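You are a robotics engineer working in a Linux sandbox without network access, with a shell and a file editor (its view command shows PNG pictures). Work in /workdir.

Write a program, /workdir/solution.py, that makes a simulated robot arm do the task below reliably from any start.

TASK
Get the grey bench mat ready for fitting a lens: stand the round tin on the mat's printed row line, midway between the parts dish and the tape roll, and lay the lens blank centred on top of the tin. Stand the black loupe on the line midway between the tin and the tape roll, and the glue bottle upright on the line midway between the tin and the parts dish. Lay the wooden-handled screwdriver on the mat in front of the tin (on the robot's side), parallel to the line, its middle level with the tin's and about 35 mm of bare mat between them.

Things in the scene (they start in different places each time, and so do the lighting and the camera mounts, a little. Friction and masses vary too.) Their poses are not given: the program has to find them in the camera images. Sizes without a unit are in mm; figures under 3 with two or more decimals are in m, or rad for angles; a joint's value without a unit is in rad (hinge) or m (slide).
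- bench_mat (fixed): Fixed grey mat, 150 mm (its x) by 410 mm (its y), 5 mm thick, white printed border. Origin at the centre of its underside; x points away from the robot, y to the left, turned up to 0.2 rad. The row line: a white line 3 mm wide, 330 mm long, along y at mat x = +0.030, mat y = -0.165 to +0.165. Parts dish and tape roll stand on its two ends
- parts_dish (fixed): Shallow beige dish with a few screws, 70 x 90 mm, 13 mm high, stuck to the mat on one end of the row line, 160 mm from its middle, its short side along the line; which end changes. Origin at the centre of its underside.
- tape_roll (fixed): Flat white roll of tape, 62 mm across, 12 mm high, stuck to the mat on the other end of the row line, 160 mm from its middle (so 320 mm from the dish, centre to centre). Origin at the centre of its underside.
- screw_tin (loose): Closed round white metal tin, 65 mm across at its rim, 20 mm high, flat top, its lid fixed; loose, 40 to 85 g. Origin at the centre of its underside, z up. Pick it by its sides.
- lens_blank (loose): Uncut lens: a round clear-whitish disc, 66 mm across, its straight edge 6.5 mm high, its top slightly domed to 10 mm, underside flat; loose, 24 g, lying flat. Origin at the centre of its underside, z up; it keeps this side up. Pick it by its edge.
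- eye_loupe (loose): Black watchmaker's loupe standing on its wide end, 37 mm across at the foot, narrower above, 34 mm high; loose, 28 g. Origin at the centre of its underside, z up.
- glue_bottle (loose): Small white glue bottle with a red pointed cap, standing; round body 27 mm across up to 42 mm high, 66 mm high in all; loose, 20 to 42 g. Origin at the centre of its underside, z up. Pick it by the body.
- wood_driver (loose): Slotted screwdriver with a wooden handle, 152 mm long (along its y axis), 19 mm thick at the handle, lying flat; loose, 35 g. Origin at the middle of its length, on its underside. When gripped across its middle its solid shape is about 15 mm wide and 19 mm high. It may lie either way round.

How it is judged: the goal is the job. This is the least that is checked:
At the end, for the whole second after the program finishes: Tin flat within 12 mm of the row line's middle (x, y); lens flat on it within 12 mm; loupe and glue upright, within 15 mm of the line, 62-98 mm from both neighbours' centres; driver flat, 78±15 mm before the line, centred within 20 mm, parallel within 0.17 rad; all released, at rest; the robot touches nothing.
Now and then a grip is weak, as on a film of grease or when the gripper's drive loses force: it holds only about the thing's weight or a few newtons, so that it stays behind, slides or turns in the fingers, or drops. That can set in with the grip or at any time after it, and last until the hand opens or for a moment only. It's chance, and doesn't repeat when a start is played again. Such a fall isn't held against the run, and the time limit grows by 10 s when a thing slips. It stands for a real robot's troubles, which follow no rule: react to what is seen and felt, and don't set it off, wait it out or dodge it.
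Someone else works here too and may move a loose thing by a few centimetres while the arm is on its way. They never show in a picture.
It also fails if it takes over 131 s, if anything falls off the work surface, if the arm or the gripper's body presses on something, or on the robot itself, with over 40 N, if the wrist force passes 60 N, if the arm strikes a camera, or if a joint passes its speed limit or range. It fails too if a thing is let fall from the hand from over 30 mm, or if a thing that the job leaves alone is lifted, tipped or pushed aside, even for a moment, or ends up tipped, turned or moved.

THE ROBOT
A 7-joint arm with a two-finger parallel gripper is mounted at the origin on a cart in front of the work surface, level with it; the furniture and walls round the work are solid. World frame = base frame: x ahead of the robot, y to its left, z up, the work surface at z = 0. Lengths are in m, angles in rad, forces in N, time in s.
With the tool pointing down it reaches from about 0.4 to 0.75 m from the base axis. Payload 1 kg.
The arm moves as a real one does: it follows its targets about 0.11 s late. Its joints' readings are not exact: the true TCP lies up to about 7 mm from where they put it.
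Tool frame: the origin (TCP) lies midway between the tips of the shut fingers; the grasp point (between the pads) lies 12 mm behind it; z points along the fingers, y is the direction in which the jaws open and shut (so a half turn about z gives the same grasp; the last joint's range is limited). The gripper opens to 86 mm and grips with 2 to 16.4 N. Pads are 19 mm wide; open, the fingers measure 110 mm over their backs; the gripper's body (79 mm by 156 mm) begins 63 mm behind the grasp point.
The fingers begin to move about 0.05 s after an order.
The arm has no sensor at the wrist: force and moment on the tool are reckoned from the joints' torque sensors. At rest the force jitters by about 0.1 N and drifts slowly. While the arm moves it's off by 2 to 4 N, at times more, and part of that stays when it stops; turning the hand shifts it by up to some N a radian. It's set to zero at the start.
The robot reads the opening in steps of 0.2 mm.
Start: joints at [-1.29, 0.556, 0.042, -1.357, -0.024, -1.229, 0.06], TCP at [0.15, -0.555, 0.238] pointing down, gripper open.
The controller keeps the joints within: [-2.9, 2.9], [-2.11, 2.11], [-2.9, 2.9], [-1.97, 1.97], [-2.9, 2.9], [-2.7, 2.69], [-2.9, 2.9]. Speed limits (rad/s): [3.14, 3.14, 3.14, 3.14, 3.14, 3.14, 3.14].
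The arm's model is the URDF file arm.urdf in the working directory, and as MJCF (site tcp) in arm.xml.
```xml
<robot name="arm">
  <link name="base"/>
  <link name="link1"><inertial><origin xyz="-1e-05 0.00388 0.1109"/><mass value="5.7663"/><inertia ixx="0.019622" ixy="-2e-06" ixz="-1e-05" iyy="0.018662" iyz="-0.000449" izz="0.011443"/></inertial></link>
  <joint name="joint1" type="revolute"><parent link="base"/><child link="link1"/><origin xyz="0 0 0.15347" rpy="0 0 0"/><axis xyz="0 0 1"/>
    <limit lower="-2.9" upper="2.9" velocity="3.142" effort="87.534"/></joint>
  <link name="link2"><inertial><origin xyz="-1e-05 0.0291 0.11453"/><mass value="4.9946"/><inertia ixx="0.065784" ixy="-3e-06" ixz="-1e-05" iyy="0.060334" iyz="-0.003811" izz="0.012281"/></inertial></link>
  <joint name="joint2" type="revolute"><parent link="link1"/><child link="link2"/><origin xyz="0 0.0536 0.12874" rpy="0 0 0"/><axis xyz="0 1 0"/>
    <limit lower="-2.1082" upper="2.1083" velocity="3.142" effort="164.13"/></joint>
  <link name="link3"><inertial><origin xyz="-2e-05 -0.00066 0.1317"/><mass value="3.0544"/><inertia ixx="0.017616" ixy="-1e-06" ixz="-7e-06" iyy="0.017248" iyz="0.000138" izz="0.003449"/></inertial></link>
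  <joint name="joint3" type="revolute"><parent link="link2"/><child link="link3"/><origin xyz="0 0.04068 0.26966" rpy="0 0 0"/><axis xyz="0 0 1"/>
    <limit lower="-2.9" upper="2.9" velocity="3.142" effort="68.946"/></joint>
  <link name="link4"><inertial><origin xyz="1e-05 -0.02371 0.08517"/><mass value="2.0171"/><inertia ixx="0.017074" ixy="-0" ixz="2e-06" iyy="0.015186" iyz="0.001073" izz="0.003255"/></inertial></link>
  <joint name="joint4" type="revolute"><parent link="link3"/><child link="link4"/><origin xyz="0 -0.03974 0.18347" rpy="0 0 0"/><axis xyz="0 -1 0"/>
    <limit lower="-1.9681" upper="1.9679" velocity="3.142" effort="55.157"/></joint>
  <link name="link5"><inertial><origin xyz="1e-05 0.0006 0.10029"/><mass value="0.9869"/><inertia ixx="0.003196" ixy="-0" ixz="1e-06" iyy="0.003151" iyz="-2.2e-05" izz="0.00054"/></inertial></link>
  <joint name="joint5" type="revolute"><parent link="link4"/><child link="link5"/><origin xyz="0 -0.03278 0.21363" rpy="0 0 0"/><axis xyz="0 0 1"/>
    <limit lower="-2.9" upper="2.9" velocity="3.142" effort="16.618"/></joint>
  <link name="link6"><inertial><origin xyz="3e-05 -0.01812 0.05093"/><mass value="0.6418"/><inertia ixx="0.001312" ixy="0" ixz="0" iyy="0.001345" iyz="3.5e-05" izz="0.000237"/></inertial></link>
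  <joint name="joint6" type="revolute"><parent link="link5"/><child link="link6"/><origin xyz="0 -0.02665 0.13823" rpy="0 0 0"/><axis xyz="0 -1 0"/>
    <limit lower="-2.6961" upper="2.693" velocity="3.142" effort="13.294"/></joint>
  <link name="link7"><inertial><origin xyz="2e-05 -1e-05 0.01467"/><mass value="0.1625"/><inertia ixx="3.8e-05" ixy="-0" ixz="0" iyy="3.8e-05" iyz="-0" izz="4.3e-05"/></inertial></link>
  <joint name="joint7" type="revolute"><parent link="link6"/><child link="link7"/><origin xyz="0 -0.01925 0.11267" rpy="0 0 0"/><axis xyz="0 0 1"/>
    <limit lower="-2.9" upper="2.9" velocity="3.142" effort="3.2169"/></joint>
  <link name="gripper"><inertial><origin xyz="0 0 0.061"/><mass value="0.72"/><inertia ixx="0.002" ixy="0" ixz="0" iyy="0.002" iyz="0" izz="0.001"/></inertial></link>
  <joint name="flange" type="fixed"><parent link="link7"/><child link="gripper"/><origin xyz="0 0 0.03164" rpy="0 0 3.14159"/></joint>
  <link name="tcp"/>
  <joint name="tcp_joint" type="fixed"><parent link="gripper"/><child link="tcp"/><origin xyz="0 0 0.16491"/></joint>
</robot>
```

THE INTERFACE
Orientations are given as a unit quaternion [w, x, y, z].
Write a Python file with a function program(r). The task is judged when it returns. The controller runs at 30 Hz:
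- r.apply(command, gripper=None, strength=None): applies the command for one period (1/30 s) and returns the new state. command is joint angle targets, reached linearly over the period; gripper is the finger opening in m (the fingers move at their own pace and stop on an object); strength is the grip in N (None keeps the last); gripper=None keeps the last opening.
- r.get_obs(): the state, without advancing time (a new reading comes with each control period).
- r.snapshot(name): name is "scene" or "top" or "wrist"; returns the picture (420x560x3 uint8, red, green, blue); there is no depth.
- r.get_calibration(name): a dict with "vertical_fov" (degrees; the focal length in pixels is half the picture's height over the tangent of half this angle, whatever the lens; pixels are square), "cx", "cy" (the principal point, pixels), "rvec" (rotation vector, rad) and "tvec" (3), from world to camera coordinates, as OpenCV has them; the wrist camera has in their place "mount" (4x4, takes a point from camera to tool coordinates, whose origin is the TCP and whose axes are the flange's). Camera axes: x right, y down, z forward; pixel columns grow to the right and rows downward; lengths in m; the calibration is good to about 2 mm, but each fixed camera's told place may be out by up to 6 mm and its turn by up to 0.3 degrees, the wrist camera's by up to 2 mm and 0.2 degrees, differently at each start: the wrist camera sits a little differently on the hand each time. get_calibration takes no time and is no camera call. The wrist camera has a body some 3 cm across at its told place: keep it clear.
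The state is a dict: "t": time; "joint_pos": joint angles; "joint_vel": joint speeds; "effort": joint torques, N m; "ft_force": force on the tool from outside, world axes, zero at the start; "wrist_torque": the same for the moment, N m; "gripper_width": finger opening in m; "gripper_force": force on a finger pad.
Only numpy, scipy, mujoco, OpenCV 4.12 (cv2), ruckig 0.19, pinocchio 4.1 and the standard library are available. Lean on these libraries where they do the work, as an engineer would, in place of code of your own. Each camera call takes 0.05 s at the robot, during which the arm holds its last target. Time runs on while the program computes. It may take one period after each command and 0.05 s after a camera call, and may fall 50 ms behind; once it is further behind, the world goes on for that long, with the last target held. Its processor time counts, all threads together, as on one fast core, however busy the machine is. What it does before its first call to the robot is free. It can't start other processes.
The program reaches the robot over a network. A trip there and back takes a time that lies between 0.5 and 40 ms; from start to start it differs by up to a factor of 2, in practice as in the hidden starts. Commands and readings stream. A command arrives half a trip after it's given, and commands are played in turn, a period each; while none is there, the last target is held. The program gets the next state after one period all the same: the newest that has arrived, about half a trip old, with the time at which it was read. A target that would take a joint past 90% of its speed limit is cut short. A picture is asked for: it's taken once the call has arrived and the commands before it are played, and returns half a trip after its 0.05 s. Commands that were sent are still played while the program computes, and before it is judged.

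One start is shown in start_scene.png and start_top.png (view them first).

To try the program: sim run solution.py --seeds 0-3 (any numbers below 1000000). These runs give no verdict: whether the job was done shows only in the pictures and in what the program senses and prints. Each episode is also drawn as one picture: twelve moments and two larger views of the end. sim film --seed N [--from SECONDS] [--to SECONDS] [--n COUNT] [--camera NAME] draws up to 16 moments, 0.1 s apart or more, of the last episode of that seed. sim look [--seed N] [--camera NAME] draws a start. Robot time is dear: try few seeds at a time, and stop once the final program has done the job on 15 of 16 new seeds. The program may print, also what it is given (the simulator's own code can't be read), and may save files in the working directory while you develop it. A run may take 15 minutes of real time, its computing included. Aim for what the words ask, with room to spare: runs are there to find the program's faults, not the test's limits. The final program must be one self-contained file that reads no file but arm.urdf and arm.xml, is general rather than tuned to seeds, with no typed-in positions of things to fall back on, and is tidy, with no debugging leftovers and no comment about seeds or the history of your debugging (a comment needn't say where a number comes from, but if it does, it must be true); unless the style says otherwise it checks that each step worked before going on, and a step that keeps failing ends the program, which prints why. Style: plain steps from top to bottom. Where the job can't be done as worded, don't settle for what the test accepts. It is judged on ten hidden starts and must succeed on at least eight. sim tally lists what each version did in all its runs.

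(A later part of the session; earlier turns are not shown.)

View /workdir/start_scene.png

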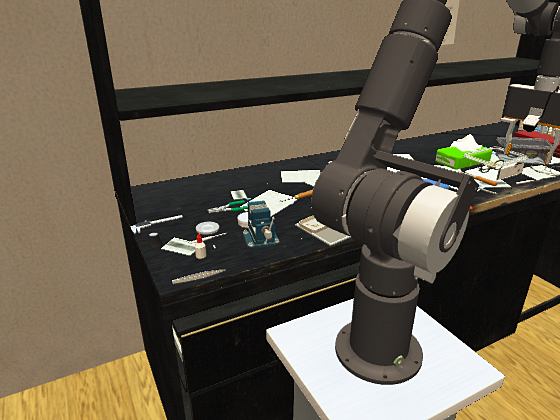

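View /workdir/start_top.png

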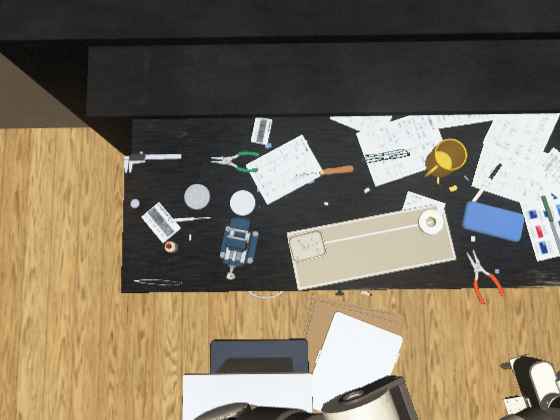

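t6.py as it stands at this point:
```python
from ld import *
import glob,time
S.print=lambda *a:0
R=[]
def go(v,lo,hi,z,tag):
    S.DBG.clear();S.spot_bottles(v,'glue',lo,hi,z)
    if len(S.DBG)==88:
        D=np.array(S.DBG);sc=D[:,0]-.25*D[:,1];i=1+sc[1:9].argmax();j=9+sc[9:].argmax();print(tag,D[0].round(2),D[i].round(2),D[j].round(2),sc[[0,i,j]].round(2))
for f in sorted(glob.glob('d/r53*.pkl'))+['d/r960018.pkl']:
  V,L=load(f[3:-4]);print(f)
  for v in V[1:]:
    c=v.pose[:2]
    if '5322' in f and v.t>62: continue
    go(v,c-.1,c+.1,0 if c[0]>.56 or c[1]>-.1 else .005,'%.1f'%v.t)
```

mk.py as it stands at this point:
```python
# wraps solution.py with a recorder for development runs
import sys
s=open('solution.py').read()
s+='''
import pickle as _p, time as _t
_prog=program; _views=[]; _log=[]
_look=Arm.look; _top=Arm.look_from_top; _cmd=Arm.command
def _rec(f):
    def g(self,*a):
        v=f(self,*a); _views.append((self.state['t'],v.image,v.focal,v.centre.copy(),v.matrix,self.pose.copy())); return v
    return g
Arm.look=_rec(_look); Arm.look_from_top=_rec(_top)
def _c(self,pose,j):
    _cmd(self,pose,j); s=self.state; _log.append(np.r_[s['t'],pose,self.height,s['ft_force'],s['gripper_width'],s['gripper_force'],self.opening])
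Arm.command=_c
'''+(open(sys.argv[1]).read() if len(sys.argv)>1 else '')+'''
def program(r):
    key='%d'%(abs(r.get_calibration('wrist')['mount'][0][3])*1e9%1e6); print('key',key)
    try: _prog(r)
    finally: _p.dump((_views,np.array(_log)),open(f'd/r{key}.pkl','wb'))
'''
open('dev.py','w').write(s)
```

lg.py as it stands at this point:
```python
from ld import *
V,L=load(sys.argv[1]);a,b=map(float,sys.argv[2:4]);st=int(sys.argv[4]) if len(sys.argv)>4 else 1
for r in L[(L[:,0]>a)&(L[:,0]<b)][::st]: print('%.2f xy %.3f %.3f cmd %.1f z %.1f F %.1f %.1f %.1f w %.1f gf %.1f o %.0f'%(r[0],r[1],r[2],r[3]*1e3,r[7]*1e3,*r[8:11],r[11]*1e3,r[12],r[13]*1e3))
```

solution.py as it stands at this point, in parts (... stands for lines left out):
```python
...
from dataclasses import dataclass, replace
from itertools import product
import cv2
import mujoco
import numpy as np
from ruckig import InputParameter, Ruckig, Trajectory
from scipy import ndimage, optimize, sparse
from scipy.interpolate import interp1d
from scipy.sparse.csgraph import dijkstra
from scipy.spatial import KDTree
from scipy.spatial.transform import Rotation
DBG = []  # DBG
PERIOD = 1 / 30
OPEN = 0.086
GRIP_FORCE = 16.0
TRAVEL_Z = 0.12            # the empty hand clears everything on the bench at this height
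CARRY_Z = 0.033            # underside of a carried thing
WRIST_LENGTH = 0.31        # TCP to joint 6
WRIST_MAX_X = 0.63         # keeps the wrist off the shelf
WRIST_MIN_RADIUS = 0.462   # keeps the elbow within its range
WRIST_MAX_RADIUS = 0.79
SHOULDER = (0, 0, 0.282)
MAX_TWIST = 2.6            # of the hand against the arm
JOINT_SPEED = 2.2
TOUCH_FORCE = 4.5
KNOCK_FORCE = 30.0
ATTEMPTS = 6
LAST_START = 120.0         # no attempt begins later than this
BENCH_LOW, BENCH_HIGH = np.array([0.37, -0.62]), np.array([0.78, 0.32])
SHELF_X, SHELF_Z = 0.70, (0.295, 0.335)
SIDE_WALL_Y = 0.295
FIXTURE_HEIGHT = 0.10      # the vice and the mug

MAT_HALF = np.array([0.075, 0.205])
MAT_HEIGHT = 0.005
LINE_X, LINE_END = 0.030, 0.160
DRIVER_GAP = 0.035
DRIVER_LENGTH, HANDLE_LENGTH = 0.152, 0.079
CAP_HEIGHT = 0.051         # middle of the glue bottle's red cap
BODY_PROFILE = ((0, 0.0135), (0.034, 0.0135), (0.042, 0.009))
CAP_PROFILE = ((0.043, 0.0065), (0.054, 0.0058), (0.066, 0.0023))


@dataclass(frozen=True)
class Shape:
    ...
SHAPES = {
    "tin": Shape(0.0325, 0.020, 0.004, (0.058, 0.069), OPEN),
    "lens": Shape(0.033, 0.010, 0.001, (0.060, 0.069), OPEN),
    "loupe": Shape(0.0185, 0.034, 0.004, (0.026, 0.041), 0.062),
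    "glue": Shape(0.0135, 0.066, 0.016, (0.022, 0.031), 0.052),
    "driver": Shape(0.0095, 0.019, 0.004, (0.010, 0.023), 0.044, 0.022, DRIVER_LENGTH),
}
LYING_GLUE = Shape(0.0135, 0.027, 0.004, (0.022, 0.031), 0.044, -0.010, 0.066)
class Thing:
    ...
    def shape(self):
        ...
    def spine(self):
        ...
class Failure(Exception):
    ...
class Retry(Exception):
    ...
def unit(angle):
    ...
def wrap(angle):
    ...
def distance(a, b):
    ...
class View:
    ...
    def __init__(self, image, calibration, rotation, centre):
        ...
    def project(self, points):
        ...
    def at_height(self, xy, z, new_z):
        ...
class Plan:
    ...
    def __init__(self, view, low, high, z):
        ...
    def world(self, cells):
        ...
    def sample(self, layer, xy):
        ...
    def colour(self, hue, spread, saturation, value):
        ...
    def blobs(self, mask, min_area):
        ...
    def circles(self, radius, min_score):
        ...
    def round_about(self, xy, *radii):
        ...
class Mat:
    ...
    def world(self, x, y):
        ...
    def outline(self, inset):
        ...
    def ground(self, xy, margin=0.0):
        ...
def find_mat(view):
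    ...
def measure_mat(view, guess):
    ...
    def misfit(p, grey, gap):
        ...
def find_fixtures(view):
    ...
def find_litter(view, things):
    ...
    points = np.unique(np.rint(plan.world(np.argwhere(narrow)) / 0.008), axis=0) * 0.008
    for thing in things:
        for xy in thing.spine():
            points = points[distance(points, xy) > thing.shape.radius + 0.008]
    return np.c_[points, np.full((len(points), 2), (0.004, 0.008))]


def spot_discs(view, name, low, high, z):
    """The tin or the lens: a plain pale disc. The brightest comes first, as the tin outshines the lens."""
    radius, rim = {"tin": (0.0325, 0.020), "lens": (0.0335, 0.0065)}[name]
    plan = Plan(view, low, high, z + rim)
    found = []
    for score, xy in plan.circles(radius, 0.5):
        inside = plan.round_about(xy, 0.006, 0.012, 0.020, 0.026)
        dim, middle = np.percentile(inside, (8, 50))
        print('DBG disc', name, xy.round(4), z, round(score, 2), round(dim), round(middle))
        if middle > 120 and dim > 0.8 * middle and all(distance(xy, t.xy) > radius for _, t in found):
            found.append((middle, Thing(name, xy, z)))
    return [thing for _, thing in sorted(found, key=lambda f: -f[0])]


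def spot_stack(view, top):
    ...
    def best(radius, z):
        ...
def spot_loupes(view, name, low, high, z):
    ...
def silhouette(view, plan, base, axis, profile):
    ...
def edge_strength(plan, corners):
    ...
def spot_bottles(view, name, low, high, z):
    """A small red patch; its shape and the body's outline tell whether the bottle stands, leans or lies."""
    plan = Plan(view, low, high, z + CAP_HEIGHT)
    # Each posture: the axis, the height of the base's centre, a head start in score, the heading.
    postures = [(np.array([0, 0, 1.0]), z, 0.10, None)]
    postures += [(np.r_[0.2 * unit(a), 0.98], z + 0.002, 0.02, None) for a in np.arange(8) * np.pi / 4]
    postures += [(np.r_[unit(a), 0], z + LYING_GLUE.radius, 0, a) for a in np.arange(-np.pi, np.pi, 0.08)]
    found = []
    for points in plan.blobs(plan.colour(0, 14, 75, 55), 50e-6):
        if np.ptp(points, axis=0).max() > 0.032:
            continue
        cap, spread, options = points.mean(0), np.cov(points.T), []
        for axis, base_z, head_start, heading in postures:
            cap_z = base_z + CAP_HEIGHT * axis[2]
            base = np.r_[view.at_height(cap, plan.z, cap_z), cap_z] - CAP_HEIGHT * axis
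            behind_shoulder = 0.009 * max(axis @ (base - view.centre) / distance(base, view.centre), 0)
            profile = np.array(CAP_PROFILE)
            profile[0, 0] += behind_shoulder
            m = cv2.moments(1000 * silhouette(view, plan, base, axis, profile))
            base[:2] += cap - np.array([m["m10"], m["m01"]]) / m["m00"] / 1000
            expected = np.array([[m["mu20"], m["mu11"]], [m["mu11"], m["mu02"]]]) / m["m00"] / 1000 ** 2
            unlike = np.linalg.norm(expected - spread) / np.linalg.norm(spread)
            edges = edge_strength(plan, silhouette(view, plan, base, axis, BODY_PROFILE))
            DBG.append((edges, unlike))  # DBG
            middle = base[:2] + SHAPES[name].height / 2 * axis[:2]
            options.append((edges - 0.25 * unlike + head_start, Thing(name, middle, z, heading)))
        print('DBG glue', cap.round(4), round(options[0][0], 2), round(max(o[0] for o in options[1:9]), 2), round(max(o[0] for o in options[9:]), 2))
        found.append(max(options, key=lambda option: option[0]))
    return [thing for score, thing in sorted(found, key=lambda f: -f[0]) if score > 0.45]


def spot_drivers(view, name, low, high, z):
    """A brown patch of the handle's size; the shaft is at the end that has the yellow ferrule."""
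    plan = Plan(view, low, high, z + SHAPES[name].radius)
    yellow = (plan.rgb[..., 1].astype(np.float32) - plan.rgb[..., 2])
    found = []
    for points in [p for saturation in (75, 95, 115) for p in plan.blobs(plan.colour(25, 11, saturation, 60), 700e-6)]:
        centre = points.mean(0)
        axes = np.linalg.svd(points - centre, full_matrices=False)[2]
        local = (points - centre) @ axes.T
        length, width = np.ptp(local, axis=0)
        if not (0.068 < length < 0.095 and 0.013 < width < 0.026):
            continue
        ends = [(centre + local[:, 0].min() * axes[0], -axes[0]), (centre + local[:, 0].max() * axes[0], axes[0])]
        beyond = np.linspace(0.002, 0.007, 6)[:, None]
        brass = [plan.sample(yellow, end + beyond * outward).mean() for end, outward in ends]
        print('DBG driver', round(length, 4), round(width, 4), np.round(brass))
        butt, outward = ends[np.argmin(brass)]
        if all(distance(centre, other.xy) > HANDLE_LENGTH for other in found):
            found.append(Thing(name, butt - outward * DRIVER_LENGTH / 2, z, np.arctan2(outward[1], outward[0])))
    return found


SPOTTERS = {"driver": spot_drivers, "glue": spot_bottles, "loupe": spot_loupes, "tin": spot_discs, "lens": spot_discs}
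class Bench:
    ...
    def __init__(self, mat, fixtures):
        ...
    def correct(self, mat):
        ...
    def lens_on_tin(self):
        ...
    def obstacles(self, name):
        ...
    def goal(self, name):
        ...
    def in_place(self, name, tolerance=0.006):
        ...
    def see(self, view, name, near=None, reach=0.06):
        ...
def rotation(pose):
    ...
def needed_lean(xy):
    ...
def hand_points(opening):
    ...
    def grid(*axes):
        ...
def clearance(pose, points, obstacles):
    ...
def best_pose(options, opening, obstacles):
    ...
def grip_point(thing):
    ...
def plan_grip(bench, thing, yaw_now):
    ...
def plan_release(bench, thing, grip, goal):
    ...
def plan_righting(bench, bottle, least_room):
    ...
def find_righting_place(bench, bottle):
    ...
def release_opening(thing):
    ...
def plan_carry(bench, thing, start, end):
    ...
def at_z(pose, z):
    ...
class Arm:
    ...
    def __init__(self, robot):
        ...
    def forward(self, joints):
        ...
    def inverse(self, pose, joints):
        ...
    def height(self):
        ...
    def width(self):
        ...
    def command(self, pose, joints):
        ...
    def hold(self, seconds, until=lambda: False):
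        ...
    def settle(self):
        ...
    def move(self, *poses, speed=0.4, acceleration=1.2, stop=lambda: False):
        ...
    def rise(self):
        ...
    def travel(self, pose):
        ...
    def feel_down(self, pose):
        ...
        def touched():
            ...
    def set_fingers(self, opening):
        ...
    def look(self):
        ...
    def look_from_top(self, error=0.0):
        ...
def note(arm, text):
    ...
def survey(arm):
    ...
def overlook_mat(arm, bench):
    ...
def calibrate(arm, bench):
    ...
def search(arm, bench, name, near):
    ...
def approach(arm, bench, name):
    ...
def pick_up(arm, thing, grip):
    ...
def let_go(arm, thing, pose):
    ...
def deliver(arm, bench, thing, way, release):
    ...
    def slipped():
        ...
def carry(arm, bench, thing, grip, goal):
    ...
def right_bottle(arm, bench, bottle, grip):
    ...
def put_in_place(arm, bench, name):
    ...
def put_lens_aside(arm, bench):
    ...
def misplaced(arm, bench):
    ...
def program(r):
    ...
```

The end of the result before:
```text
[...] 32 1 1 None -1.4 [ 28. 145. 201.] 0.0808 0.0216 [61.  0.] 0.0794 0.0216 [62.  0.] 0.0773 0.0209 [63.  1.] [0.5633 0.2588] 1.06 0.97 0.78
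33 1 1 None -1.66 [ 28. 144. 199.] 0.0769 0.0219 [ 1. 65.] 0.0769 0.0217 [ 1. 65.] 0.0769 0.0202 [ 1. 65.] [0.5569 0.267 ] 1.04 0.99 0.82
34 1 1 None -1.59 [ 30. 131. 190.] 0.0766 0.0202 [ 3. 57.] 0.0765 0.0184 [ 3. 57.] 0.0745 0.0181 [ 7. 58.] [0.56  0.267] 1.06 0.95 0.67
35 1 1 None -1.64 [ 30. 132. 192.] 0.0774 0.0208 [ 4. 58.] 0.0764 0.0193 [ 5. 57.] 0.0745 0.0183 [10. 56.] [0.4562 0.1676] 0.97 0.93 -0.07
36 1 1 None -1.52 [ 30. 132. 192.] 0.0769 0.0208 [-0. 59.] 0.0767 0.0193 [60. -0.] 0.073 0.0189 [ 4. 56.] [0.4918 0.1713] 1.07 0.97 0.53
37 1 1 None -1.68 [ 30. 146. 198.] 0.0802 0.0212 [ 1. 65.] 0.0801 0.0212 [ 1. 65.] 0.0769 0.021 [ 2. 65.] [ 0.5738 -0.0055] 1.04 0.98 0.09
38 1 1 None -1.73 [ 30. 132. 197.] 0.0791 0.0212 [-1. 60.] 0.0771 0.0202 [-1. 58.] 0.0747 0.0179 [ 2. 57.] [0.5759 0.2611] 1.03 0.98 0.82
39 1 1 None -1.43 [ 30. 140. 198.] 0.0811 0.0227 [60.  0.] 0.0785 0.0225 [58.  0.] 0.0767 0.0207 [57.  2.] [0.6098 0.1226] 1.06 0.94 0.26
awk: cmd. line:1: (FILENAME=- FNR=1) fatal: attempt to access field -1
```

```bash
cd /workdir; python3 - <<'E'
s=open('solution.py').read()
def rep(a,b):
    global s
    assert s.count(a)==1,(s.count(a),a)
    s=s.replace(a,b)
rep("        if all(distance(centre, other.xy) > HANDLE_LENGTH for other in found):\n            found.append(Thing(name, butt - outward * DRIVER_LENGTH / 2, z, np.arctan2(outward[1], outward[0])))\n    return found\n",
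"        driver = Thing(name, butt - outward * DRIVER_LENGTH / 2, z, np.arctan2(outward[1], outward[0]))\n        found.append((np.ptp(brass), driver))\n    return best_first(found, 10)[:1]\n")
rep("    return [thing for score, thing in sorted(found, key=lambda f: -f[0]) if score > 0.45]","    return best_first(found, 0.45)")
rep("    return [thing for _, thing in sorted(found, key=lambda f: -f[0])]","    return best_first(found, 120)")
rep("if middle > 120 and dim","if dim")
rep("def spot_discs(",'''def best_first(scored, least):
    return [thing for score, thing in sorted(scored, key=lambda pair: -pair[0]) if score > least]


def spot_discs(''')
rep("DRIVER_LENGTH, HANDLE_LENGTH = 0.152, 0.079","DRIVER_LENGTH = 0.152")
rep("plan.colour(0, 14, 75, 55)","plan.colour(359, 13, 75, 55)")
open('solution.py','w').write(s)
E
python3 t6.py | grep -v pkl| awk '{print $1,$(NF-2),$(NF-1),$NF}' | paste - - - -; sed -i '/DBG.append/d; /^DBG = /d' solution.py
python3 - <<'E'
s=open('inj.py').read()
s=s.replace(s.split('\n')[0],"_PLAN={'535169':[('loupe',1.6),('loupe',1.2),('lens',4.0)],'535322':[('glue',2.0),('glue',1.0)],'536987':[('driver',1.0),('loupe',1.5),('tin',3.3),('lens',3.4)]}")
open('inj.py','w').write(s)
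E
python3 mk.py inj.py; sim run dev.py --seeds 2-4 > r.txt 2>&1; grep -vE 'DBG (disc|mat|carry|driver|loupe|calib|contact None|pose)' r.txt | cut -c1-250
```

```text
49.2 [0.95 0.59 0.51]	49.9 [0.93 0.55 0.45]	57.6 [0.89 0.66 0.61]	58.4 [0.95 0.59 0.52]
59.1 0.55 0.5 ]	65.3 [0.91 0.58 0.51]	66.5 [0.96 0.62 0.46]	67.2 [0.95 0.62 0.46]
76.2 [0.85 0.44 0.44]	88.7 [0.76 0.52 0.21]	90.1 [0.65 0.56 0.33]	28.8 [0.98 0.58 0.41]
29.5 0.62 0.5 ]	36.9 [0.95 0.76 0.18]	38.4 [0.97 0.67 0.33]	39.1 [0.95 0.66 0.41]
45.5 [0.4 0.45 0.94]	47.0 [0.33 0.47 0.95]	48.2 [0.39 0.58 0.94]	49.1 0.45 0.8 ]
58.8 [0.42 0.54 0.94]	59.6 [0.51 0.56 0.92]	60.5 [0.4 0.44 0.71]	61.4 0.57 0.9 ]
62.0 0.56 0.9 ]	26.8 0.58 0.3 ]	27.5 [0.93 0.66 0.38]	37.3 0.42 0.4 ]
49.0 [0.69 0.6 0.35]	61.0 [0.67 0.45 0.13]	62.5 [0.71 0.55 0.17]	64.5 [0.3 0.33 0.28]
71.8 [0.68 0.47 0.26]	73.2 [0.47 0.47 0.44]	80.3 [0.69 0.48 0.48]	81.7 [0.71 0.43 0.38]
82.7 [0.47 0.27 0.27]	90.4 [0.68 0.4 0.28]	91.6 [0.69 0.52 0.19]	39.8 0.56 0.4 ]
40.5 [0.94 0.56 0.36]	47.2 [0.22 0.28 0.89]	48.1 0.24 0.9 ]	49.0 0.22 0.9 ]
56.5 [0.23 0.25 0.91]	57.4 0.29 0.9 ]	58.3 0.27 0.9 ]	71.0 [0.97 0.76 0.52]
71.6 [0.98 0.74 0.49]	72.3 0.76 0.4 ]	83.0 0.53 0.3 ]	94.8 [0.84 0.55 0.51]
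96.5 0.72 0.2 ]	17.2 [0.92 0.66 0.48]	17.9 [0.88 0.53 0.41]	27.1 [0.79 0.55 0.43]
57.2 [0.8 0.42 0.58]	69.0 [0.74 0.42 0.53]	70.4 [0.77 0.48 0.14]	
seed 2: ran (86.02 s, 0.98 s of it while the program computed)
  peaks (forces smoothed over 0.04 s; joint_speed as a share of its limit): {'wrist_N': 19.63, 'joint_speed': 0.54}; upsets: ['screw_tin was moved 19 mm at 22.3 s']
  printed:
    key 535169
    DBG glue [0.5912 0.2701] 1.04 0.93 0.71
    DBG grip driver 0.014 0.004
    9.9 s: the driver slipped
    11.6 s: the driver is 256.8 mm from its place
    DBG grip driver 0.014 0.0042
    DBG setdown 0.0009
    20.9 s: the driver is 0.5 mm from its place
    DBG grip loupe 0.0338 0.0039
    28.2 s: the loupe slipped
    30.0 s: the loupe is 34.4 mm from its place
    DBG grip loupe 0.0338 0.0089
    DBG setdown 0.0283
    38.2 s: the loupe is 3.5 mm from its place
    DBG moved tin
    DBG grip tin 0.0612 0.0039
    DBG setdown 0.0003
    50.3 s: the tin is 0.4 mm from its place
    DBG glue [0.5835 0.2641] 1.06 0.62 0.49
    DBG glue [0.5832 0.2632] 1.03 0.58 0.43
    DBG grip glue 0.0262 0.016
    DBG setdown -0.0
    DBG glue [ 0.4787 -0.3901] 0.93 0.46 0.39
    64.1 s: the glue is 0.7 mm from its place
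    DBG contact 0.0003303483231626393
    DBG grip lens 0.0644 0.0014
    70.4 s: the lens slipped
    72.2 s: the lens is 483.8 mm from its place
    DBG contact 0.0003716345375536735
    DBG grip lens 0.0644 0.0014
    DBG setdown -0.0001
    DBG ontin 1.11 0.57 1.3 [ 0.49313086 -0.31177301] [ 0.49005246 -0.31000645] [ 0.49366264 -0.31336835]
    83.4 s: the lens is 1.9 mm from its place
    DBG glue [ 0.475  -0.3915] 0.74 0.55 0.4
    DBG ontin 1.05 0.79 0.79 [ 0.49060195 -0.3137871 ] [ 0.48867855 -0.31210755] [ 0.48988726 -0.3130724 ]
    DBG final {'driver': [-5.2, -3.4], 'glue': [-3.9, -3.7], 'loupe': [0.1, -2.7], 'tin': [0.1, -0.4], 'lens': [-1.4, -3.5]}
    84.6 s: the mat is ready
seed 3: ran (107.92 s, 0.93 s of it while the program computed)
  peaks (forces smoothed over 0.04 s; joint_speed as a share of its limit): {'wrist_N': 12.2, 'joint_speed': 0.63}; upsets: ['screw_tin was moved 25 mm at 5.4 s']
  printed:
    key 535322
    DBG glue [0.4655 0.1821] 1.06 0.98 0.44
    DBG grip driver 0.014 0.0039
    DBG setdown -0.004
    15.4 s: the driver is 1.7 mm from its place
    DBG moved tin
    DBG grip tin 0.061 0.004
    DBG setdown 0.0001
    27.1 s: the tin is 0.4 mm from its place
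    DBG glue [0.4634 0.1826] 1.08 0.61 0.43
    DBG glue [0.4632 0.1826] 1.05 0.64 0.46
    DBG grip glue 0.0264 0.016
    35.4 s: the glue slipped
    DBG glue [ 0.5922 -0.019 ] 1.05 0.76 0.08
    37.1 s: the glue is 382.3 mm from its place
    DBG glue [ 0.5931 -0.0198] 1.07 0.69 0.33
    DBG glue [ 0.5936 -0.0198] 1.05 0.71 0.41
    DBG grip glue 0.0262 0.0159
    44.0 s: the glue slipped
    DBG glue [ 0.5454 -0.1285] 0.29 0.5 0.92
    45.7 s: the glue is 273.5 mm from its place
    DBG glue [ 0.556  -0.1261] 0.48 0.52 0.89
    DBG glue [ 0.5574 -0.1193] 0.42 0.38 0.67
    47.8 s: the glue bottle has fallen over
    DBG grip glue 0.0264 0.0036
    DBG setdown -0.0007
    DBG glue [ 0.5905 -0.1369] 0.62 0.62 0.89
    57.5 s: the glue is 267.3 mm from its place
    DBG glue [ 0.5905 -0.1368] 0.64 0.61 0.9
    DBG glue [ 0.5907 -0.1432] 0.59 0.42 0.67
    58.8 s: the glue bottle has fallen over
    DBG grip glue 0.0264 0.0109
    DBG setdown 0.0017
    DBG glue [ 0.5933 -0.1623] 1.05 0.62 0.39
    70.2 s: the glue is 248.9 mm from its place
    DBG glue [ 0.5933 -0.1625] 1.05 0.62 0.42
    DBG glue [ 0.5929 -0.1618] 1.03 0.6 0.42
    DBG grip glue 0.0264 0.016
    DBG setdown -0.0002
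    DBG glue [ 0.49   -0.3895] 0.78 0.4 0.45
    80.4 s: the glue is 1.2 mm from its place
    DBG grip loupe 0.0331 0.0039
    DBG setdown 0.0005
    93.2 s: the loupe is 1.6 mm from its place
    DBG contact 0.0005692759554545247
    DBG grip lens 0.0642 0.0017
    DBG setdown 0.0017
    DBG ontin 1.07 1.03 1.36 [ 0.48887795 -0.30743398] [ 0.48964138 -0.30726075] [ 0.48887795 -0.30849653]
    104.8 s: the lens is 1.6 mm from its place
    DBG glue [ 0.4875 -0.3893] 0.91 0.53 0.36
    DBG ontin 1.02 0.7 0.69 [ 0.48507349 -0.30678965] [ 0.48605404 -0.30647865] [ 0.48507349 -0.30750339]
    DBG final {'driver': [-3.2, -0.5], 'glue': [-2.2, -2.5], 'loupe': [-2.0, 0.7], 'tin': [0.3, 0.3], 'lens': [-2.2, 0.6]}
    106.5 s: the mat is ready
seed 4: ran (95.76 s, 0.99 s of it while the program computed)
  peaks (forces smoothed over 0.04 s; joint_speed as a share of its limit): {'wrist_N': 24.15, 'joint_speed': 0.59}
  printed:
    key 536987
    DBG glue [0.5938 0.2636] 1.04 0.92 0.63
    DBG grip driver 0.0142 0.0041
    10.8 s: the driver slipped
    12.9 s: the driver is 190.9 mm from its place
    DBG grip driver 0.014 0.0038
    DBG setdown 0.0002
    22.2 s: the driver is 2.0 mm from its place
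    DBG grip loupe 0.0335 0.0039
    29.3 s: the loupe slipped
    31.1 s: the loupe is 80.0 mm from its place
    DBG grip loupe 0.0333 0.0038
    DBG setdown 0.0001
    41.0 s: the loupe is 1.0 mm from its place
    DBG grip tin 0.061 0.0039
    49.6 s: the tin slipped
    51.6 s: the tin is 61.9 mm from its place
    DBG grip tin 0.0613 0.0039
    DBG setdown -0.0006
    60.6 s: the tin is 1.1 mm from its place
    DBG glue [0.5951 0.2572] 1.07 0.76 0.45
    DBG glue [0.595  0.2563] 1.01 0.78 0.53
    DBG grip glue 0.0264 0.0159
    DBG setdown 0.0
    DBG glue [ 0.5068 -0.3686] 0.99 0.5 0.33
    74.2 s: the glue is 1.1 mm from its place
    DBG contact 0.0004883444489833756
    DBG grip lens 0.0642 0.0016
    80.5 s: the lens slipped
    82.3 s: the lens is 433.9 mm from its place
    DBG contact -0.0005943453701134959
    DBG grip lens 0.0644 0.0006
    DBG setdown 0.0
    DBG ontin 1.12 0.98 1.28 [ 0.52063759 -0.29115142] [ 0.52132563 -0.29102469] [ 0.52063759 -0.28955586]
    92.8 s: the lens is 1.8 mm from its place
    DBG glue [ 0.5069 -0.3683] 0.97 0.65 0.28
    DBG ontin 1.02 0.69 0.6 [ 0.52017542 -0.28965318] [ 0.51971214 -0.29008699] [ 0.51946114 -0.2889389 ]
    DBG final {'driver': [-1.3, 0.9], 'glue': [-1.2, 0.4], 'loupe': [-1.6, -1.1], 'tin': [0.4, 1.0], 'lens': [-1.4, -0.0]}
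    94.4 s: the mat is ready
seed 2 drawn, picture: /workdir/pics/film_19_2.png
seed 3 drawn, picture: /workdir/pics/film_19_3.png
seed 4 drawn, picture: /workdir/pics/film_19_4.png
3 run
```

```bash
cd /workdir; python3 lg.py 535169 69.3 70.6 2; echo; python3 lg.py 536987 79.4 80.7 2; echo; python3 lg.py 535169 34.8 37.3 2; echo;python3 lg.py 535169 9.2 10.1 2
```

```text
69.33 xy 0.468 0.175 cmd 5.0 z 6.1 F -0.4 -0.1 0.0 w 85.5 gf 0.0 o 86
69.39 xy 0.468 0.175 cmd 3.0 z 5.9 F -1.4 -0.6 0.9 w 85.5 gf 0.0 o 86
69.46 xy 0.468 0.175 cmd 1.2 z 5.9 F -0.4 -0.7 0.1 w 85.5 gf 0.0 o 86
69.53 xy 0.468 0.175 cmd 0.8 z 5.7 F -0.3 -0.5 0.1 w 85.5 gf 0.0 o 86
69.59 xy 0.468 0.175 cmd 0.8 z 3.8 F -0.3 0.0 -0.7 w 85.5 gf 0.0 o 86
69.66 xy 0.468 0.175 cmd 0.8 z 2.8 F -0.8 0.2 0.6 w 85.5 gf 0.0 o 86
69.72 xy 0.468 0.175 cmd 0.8 z 2.4 F -1.0 0.4 0.8 w 85.5 gf 0.0 o 0
69.79 xy 0.468 0.175 cmd 0.8 z 1.8 F -0.1 -1.3 1.0 w 82.6 gf 0.0 o 0
69.86 xy 0.468 0.175 cmd 0.8 z 1.5 F 0.3 -0.6 0.7 w 73.0 gf 0.0 o 0
69.92 xy 0.468 0.175 cmd 0.8 z 1.4 F -0.9 -0.8 1.7 w 64.4 gf 16.0 o 0
69.99 xy 0.468 0.175 cmd 0.8 z 1.4 F -0.9 -0.8 2.4 w 64.4 gf 16.0 o 0
70.06 xy 0.468 0.175 cmd 0.9 z 1.4 F -1.1 -0.9 3.0 w 64.4 gf 16.0 o 0
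70.12 xy 0.468 0.175 cmd 1.9 z 1.3 F -0.1 -0.4 0.9 w 64.6 gf 9.0 o 0
70.19 xy 0.468 0.175 cmd 5.7 z 1.0 F -0.5 -0.2 0.3 w 64.9 gf 1.8 o 0
70.26 xy 0.468 0.175 cmd 12.8 z 1.2 F 1.4 0.3 -0.2 w 64.9 gf 1.5 o 0
70.33 xy 0.468 0.175 cmd 21.6 z 3.3 F 0.1 1.3 -1.4 w 64.9 gf 1.5 o 0
70.39 xy 0.468 0.175 cmd 30.3 z 11.1 F 0.5 -0.5 -1.5 w 49.3 gf 0.0 o 0
70.46 xy 0.468 0.175 cmd 30.3 z 21.2 F 0.3 -0.8 -1.5 w 25.0 gf 0.0 o 0
70.53 xy 0.468 0.175 cmd 30.3 z 28.4 F 0.8 -0.7 1.1 w 6.6 gf 0.0 o 0
70.59 xy 0.468 0.175 cmd 30.3 z 29.9 F 1.7 -1.2 0.5 w 1.7 gf 0.0 o 0

79.41 xy 0.638 0.130 cmd 3.2 z 5.4 F 5.4 2.4 -0.2 w 85.5 gf 0.0 o 86
79.47 xy 0.638 0.130 cmd 1.4 z 5.4 F 5.5 2.6 -0.9 w 85.5 gf 0.0 o 86
79.54 xy 0.638 0.130 cmd 1.0 z 5.7 F 5.8 2.9 0.3 w 85.5 gf 0.0 o 86
79.61 xy 0.638 0.130 cmd 1.0 z 5.5 F 5.3 2.2 0.5 w 85.5 gf 0.0 o 86
79.67 xy 0.638 0.130 cmd 1.0 z 4.5 F 6.0 1.7 0.8 w 85.5 gf 0.0 o 86
79.74 xy 0.638 0.130 cmd 1.0 z 3.5 F 5.7 0.3 -0.1 w 85.5 gf 0.0 o 86
79.81 xy 0.638 0.130 cmd 1.0 z 2.8 F 5.4 1.3 0.6 w 85.5 gf 0.0 o 0
79.88 xy 0.638 0.130 cmd 1.0 z 2.2 F 5.6 1.5 0.6 w 82.6 gf 0.0 o 0
79.94 xy 0.638 0.130 cmd 1.0 z 1.8 F 6.7 1.6 0.3 w 73.0 gf 0.0 o 0
80.01 xy 0.638 0.130 cmd 1.0 z 1.6 F 6.2 2.1 1.2 w 64.2 gf 16.0 o 0
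80.08 xy 0.638 0.130 cmd 1.0 z 1.6 F 5.8 2.5 1.7 w 64.2 gf 16.0 o 0
80.14 xy 0.638 0.130 cmd 1.0 z 1.6 F 5.8 2.7 1.7 w 64.2 gf 16.0 o 0
80.21 xy 0.638 0.130 cmd 2.1 z 1.6 F 5.7 2.8 1.6 w 64.2 gf 15.8 o 0
80.28 xy 0.638 0.130 cmd 5.8 z 1.6 F 5.4 2.6 2.0 w 64.2 gf 15.6 o 0
80.34 xy 0.638 0.130 cmd 12.9 z 1.7 F 6.2 2.4 1.6 w 64.2 gf 15.6 o 0
80.41 xy 0.638 0.130 cmd 21.7 z 2.7 F 5.9 1.3 0.1 w 63.9 gf 15.6 o 0
80.47 xy 0.638 0.130 cmd 30.4 z 9.7 F 6.4 1.9 0.1 w 50.5 gf 0.0 o 0
80.54 xy 0.638 0.130 cmd 30.4 z 19.7 F 3.9 1.5 -0.1 w 26.4 gf 0.0 o 0
80.61 xy 0.638 0.130 cmd 30.4 z 27.4 F 5.4 2.4 0.1 w 7.1 gf 0.0 o 0
80.67 xy 0.638 0.130 cmd 30.4 z 29.7 F 6.1 2.5 0.4 w 1.7 gf 0.0 o 0

34.82 xy 0.542 -0.232 cmd 11.5 z 8.9 F -0.5 -1.0 -1.2 w 33.8 gf 15.7 o 0
34.88 xy 0.542 -0.232 cmd 16.8 z 8.9 F -0.4 -1.3 -1.2 w 33.8 gf 15.7 o 0
34.95 xy 0.542 -0.232 cmd 23.7 z 9.2 F 1.4 -0.1 -1.4 w 33.8 gf 15.7 o 0
35.02 xy 0.542 -0.232 cmd 30.5 z 13.2 F -0.8 -0.8 -2.4 w 33.8 gf 15.7 o 0
35.08 xy 0.542 -0.232 cmd 35.2 z 21.5 F 0.6 -0.4 -0.4 w 33.8 gf 15.7 o 0
35.15 xy 0.542 -0.232 cmd 36.8 z 29.0 F -1.4 -1.2 -0.3 w 33.8 gf 15.7 o 0
35.22 xy 0.542 -0.232 cmd 37.0 z 33.9 F 0.7 -1.2 -0.0 w 33.8 gf 15.7 o 0
35.28 xy 0.542 -0.232 cmd 37.0 z 36.0 F 0.6 -1.2 -0.5 w 33.8 gf 15.7 o 0
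35.35 xy 0.540 -0.232 cmd 37.0 z 36.0 F 1.0 -1.6 -2.0 w 33.8 gf 15.7 o 0
35.42 xy 0.536 -0.232 cmd 37.0 z 36.3 F -0.2 -2.4 -1.9 w 33.8 gf 15.7 o 0
35.48 xy 0.529 -0.231 cmd 37.0 z 37.6 F 0.7 -0.7 -0.4 w 33.8 gf 15.7 o 0
35.55 xy 0.522 -0.231 cmd 37.0 z 38.0 F 0.8 -1.4 -1.1 w 33.8 gf 15.7 o 0
35.62 xy 0.515 -0.231 cmd 37.0 z 37.5 F 1.3 0.5 -0.4 w 33.8 gf 15.7 o 0
35.68 xy 0.509 -0.231 cmd 37.0 z 37.7 F 1.7 -1.0 -0.7 w 33.8 gf 15.7 o 0
35.75 xy 0.506 -0.231 cmd 37.0 z 38.0 F 0.6 0.4 -0.5 w 33.8 gf 15.7 o 0
35.82 xy 0.505 -0.231 cmd 37.0 z 38.1 F 0.9 -0.2 0.1 w 33.8 gf 15.7 o 0
35.88 xy 0.505 -0.231 cmd 37.0 z 37.9 F 0.3 -1.8 -1.0 w 33.8 gf 15.7 o 0
35.95 xy 0.505 -0.231 cmd 37.0 z 37.6 F 1.2 -1.6 -1.1 w 33.8 gf 15.7 o 39
36.02 xy 0.505 -0.231 cmd 37.0 z 37.4 F 0.9 -0.4 -0.4 w 36.2 gf 0.0 o 39
36.08 xy 0.505 -0.231 cmd 36.9 z 37.4 F 0.2 -0.5 -0.4 w 38.2 gf 0.0 o 0
36.15 xy 0.505 -0.231 cmd 36.1 z 37.3 F -0.7 0.1 -0.4 w 35.7 gf 0.0 o 0
36.22 xy 0.505 -0.231 cmd 34.3 z 37.2 F -0.3 -0.8 -0.3 w 26.2 gf 0.5 o 0
36.28 xy 0.505 -0.231 cmd 39.3 z 38.5 F 0.2 0.2 4.3 w 14.7 gf 1.9 o 0
36.35 xy 0.505 -0.231 cmd 39.3 z 38.5 F -4.6 -1.1 10.8 w 4.4 gf 5.5 o 0
36.42 xy 0.505 -0.231 cmd 39.3 z 38.7 F -2.5 -1.3 2.5 w 1.0 gf 1.2 o 53
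36.48 xy 0.505 -0.231 cmd 39.3 z 38.7 F -0.2 -1.4 0.9 w 3.5 gf 0.4 o 53
36.55 xy 0.505 -0.231 cmd 39.3 z 38.7 F 0.4 -1.0 3.7 w 13.2 gf 2.5 o 53
36.62 xy 0.505 -0.231 cmd 39.3 z 39.5 F 0.4 -1.7 3.4 w 24.8 gf 2.0 o 53
36.68 xy 0.505 -0.231 cmd 39.3 z 39.7 F -0.3 -0.6 4.5 w 36.7 gf 1.8 o 53
36.75 xy 0.505 -0.231 cmd 39.3 z 39.3 F 0.3 -0.7 1.5 w 47.8 gf 0.8 o 53
36.82 xy 0.505 -0.231 cmd 39.3 z 38.9 F 0.4 -1.0 0.5 w 51.7 gf 0.4 o 53
36.88 xy 0.505 -0.231 cmd 39.3 z 39.2 F 0.9 -1.1 0.1 w 52.7 gf 0.1 o 53
36.95 xy 0.505 -0.231 cmd 39.4 z 39.0 F 0.5 -0.8 0.5 w 52.9 gf 0.2 o 53
37.02 xy 0.505 -0.231 cmd 40.9 z 39.0 F 0.3 -1.2 0.7 w 52.9 gf 0.0 o 53
37.08 xy 0.505 -0.231 cmd 46.6 z 39.2 F 1.0 -0.3 -0.8 w 53.1 gf 0.0 o 53
37.15 xy 0.505 -0.231 cmd 57.6 z 41.2 F 0.5 -1.1 -1.7 w 53.1 gf 0.0 o 53
37.22 xy 0.505 -0.231 cmd 72.6 z 48.0 F -0.7 0.6 -2.7 w 53.1 gf 0.0 o 53
37.28 xy 0.505 -0.231 cmd 88.8 z 60.1 F -0.7 -1.4 -0.9 w 53.1 gf 0.0 o 53

9.23 xy 0.647 -0.193 cmd 4.0 z 3.9 F -0.0 -0.9 -0.1 w 41.1 gf 0.0 o 0
9.30 xy 0.647 -0.193 cmd 4.0 z 4.0 F 0.2 -1.1 -0.2 w 31.4 gf 0.0 o 0
9.37 xy 0.647 -0.193 cmd 4.0 z 3.9 F 0.1 -0.6 0.3 w 19.9 gf 0.0 o 0
9.43 xy 0.647 -0.193 cmd 4.0 z 4.1 F 0.4 -1.5 0.3 w 14.0 gf 15.7 o 0
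9.50 xy 0.647 -0.193 cmd 4.0 z 4.0 F -0.4 -1.4 0.6 w 14.0 gf 15.7 o 0
9.57 xy 0.647 -0.193 cmd 5.1 z 4.0 F -0.8 -1.5 1.2 w 14.0 gf 15.8 o 0
9.63 xy 0.647 -0.193 cmd 8.9 z 3.9 F -0.3 -0.9 1.2 w 14.0 gf 3.0 o 0
9.70 xy 0.647 -0.193 cmd 15.6 z 3.9 F 0.2 -0.9 0.9 w 14.0 gf 1.8 o 0
9.77 xy 0.647 -0.193 cmd 23.5 z 5.0 F -0.5 -0.8 -1.4 w 14.0 gf 1.8 o 0
9.83 xy 0.647 -0.193 cmd 30.7 z 11.3 F 0.3 0.7 -2.1 w 14.0 gf 1.8 o 0
9.90 xy 0.647 -0.193 cmd 35.3 z 21.2 F -0.0 -1.2 -1.7 w 7.3 gf 0.0 o 0
9.97 xy 0.647 -0.193 cmd 35.3 z 29.6 F 0.2 -1.6 0.5 w 1.9 gf 0.0 o 0
10.03 xy 0.647 -0.193 cmd 35.8 z 34.3 F -0.2 0.3 1.1 w 0.5 gf 0.0 o 0
```

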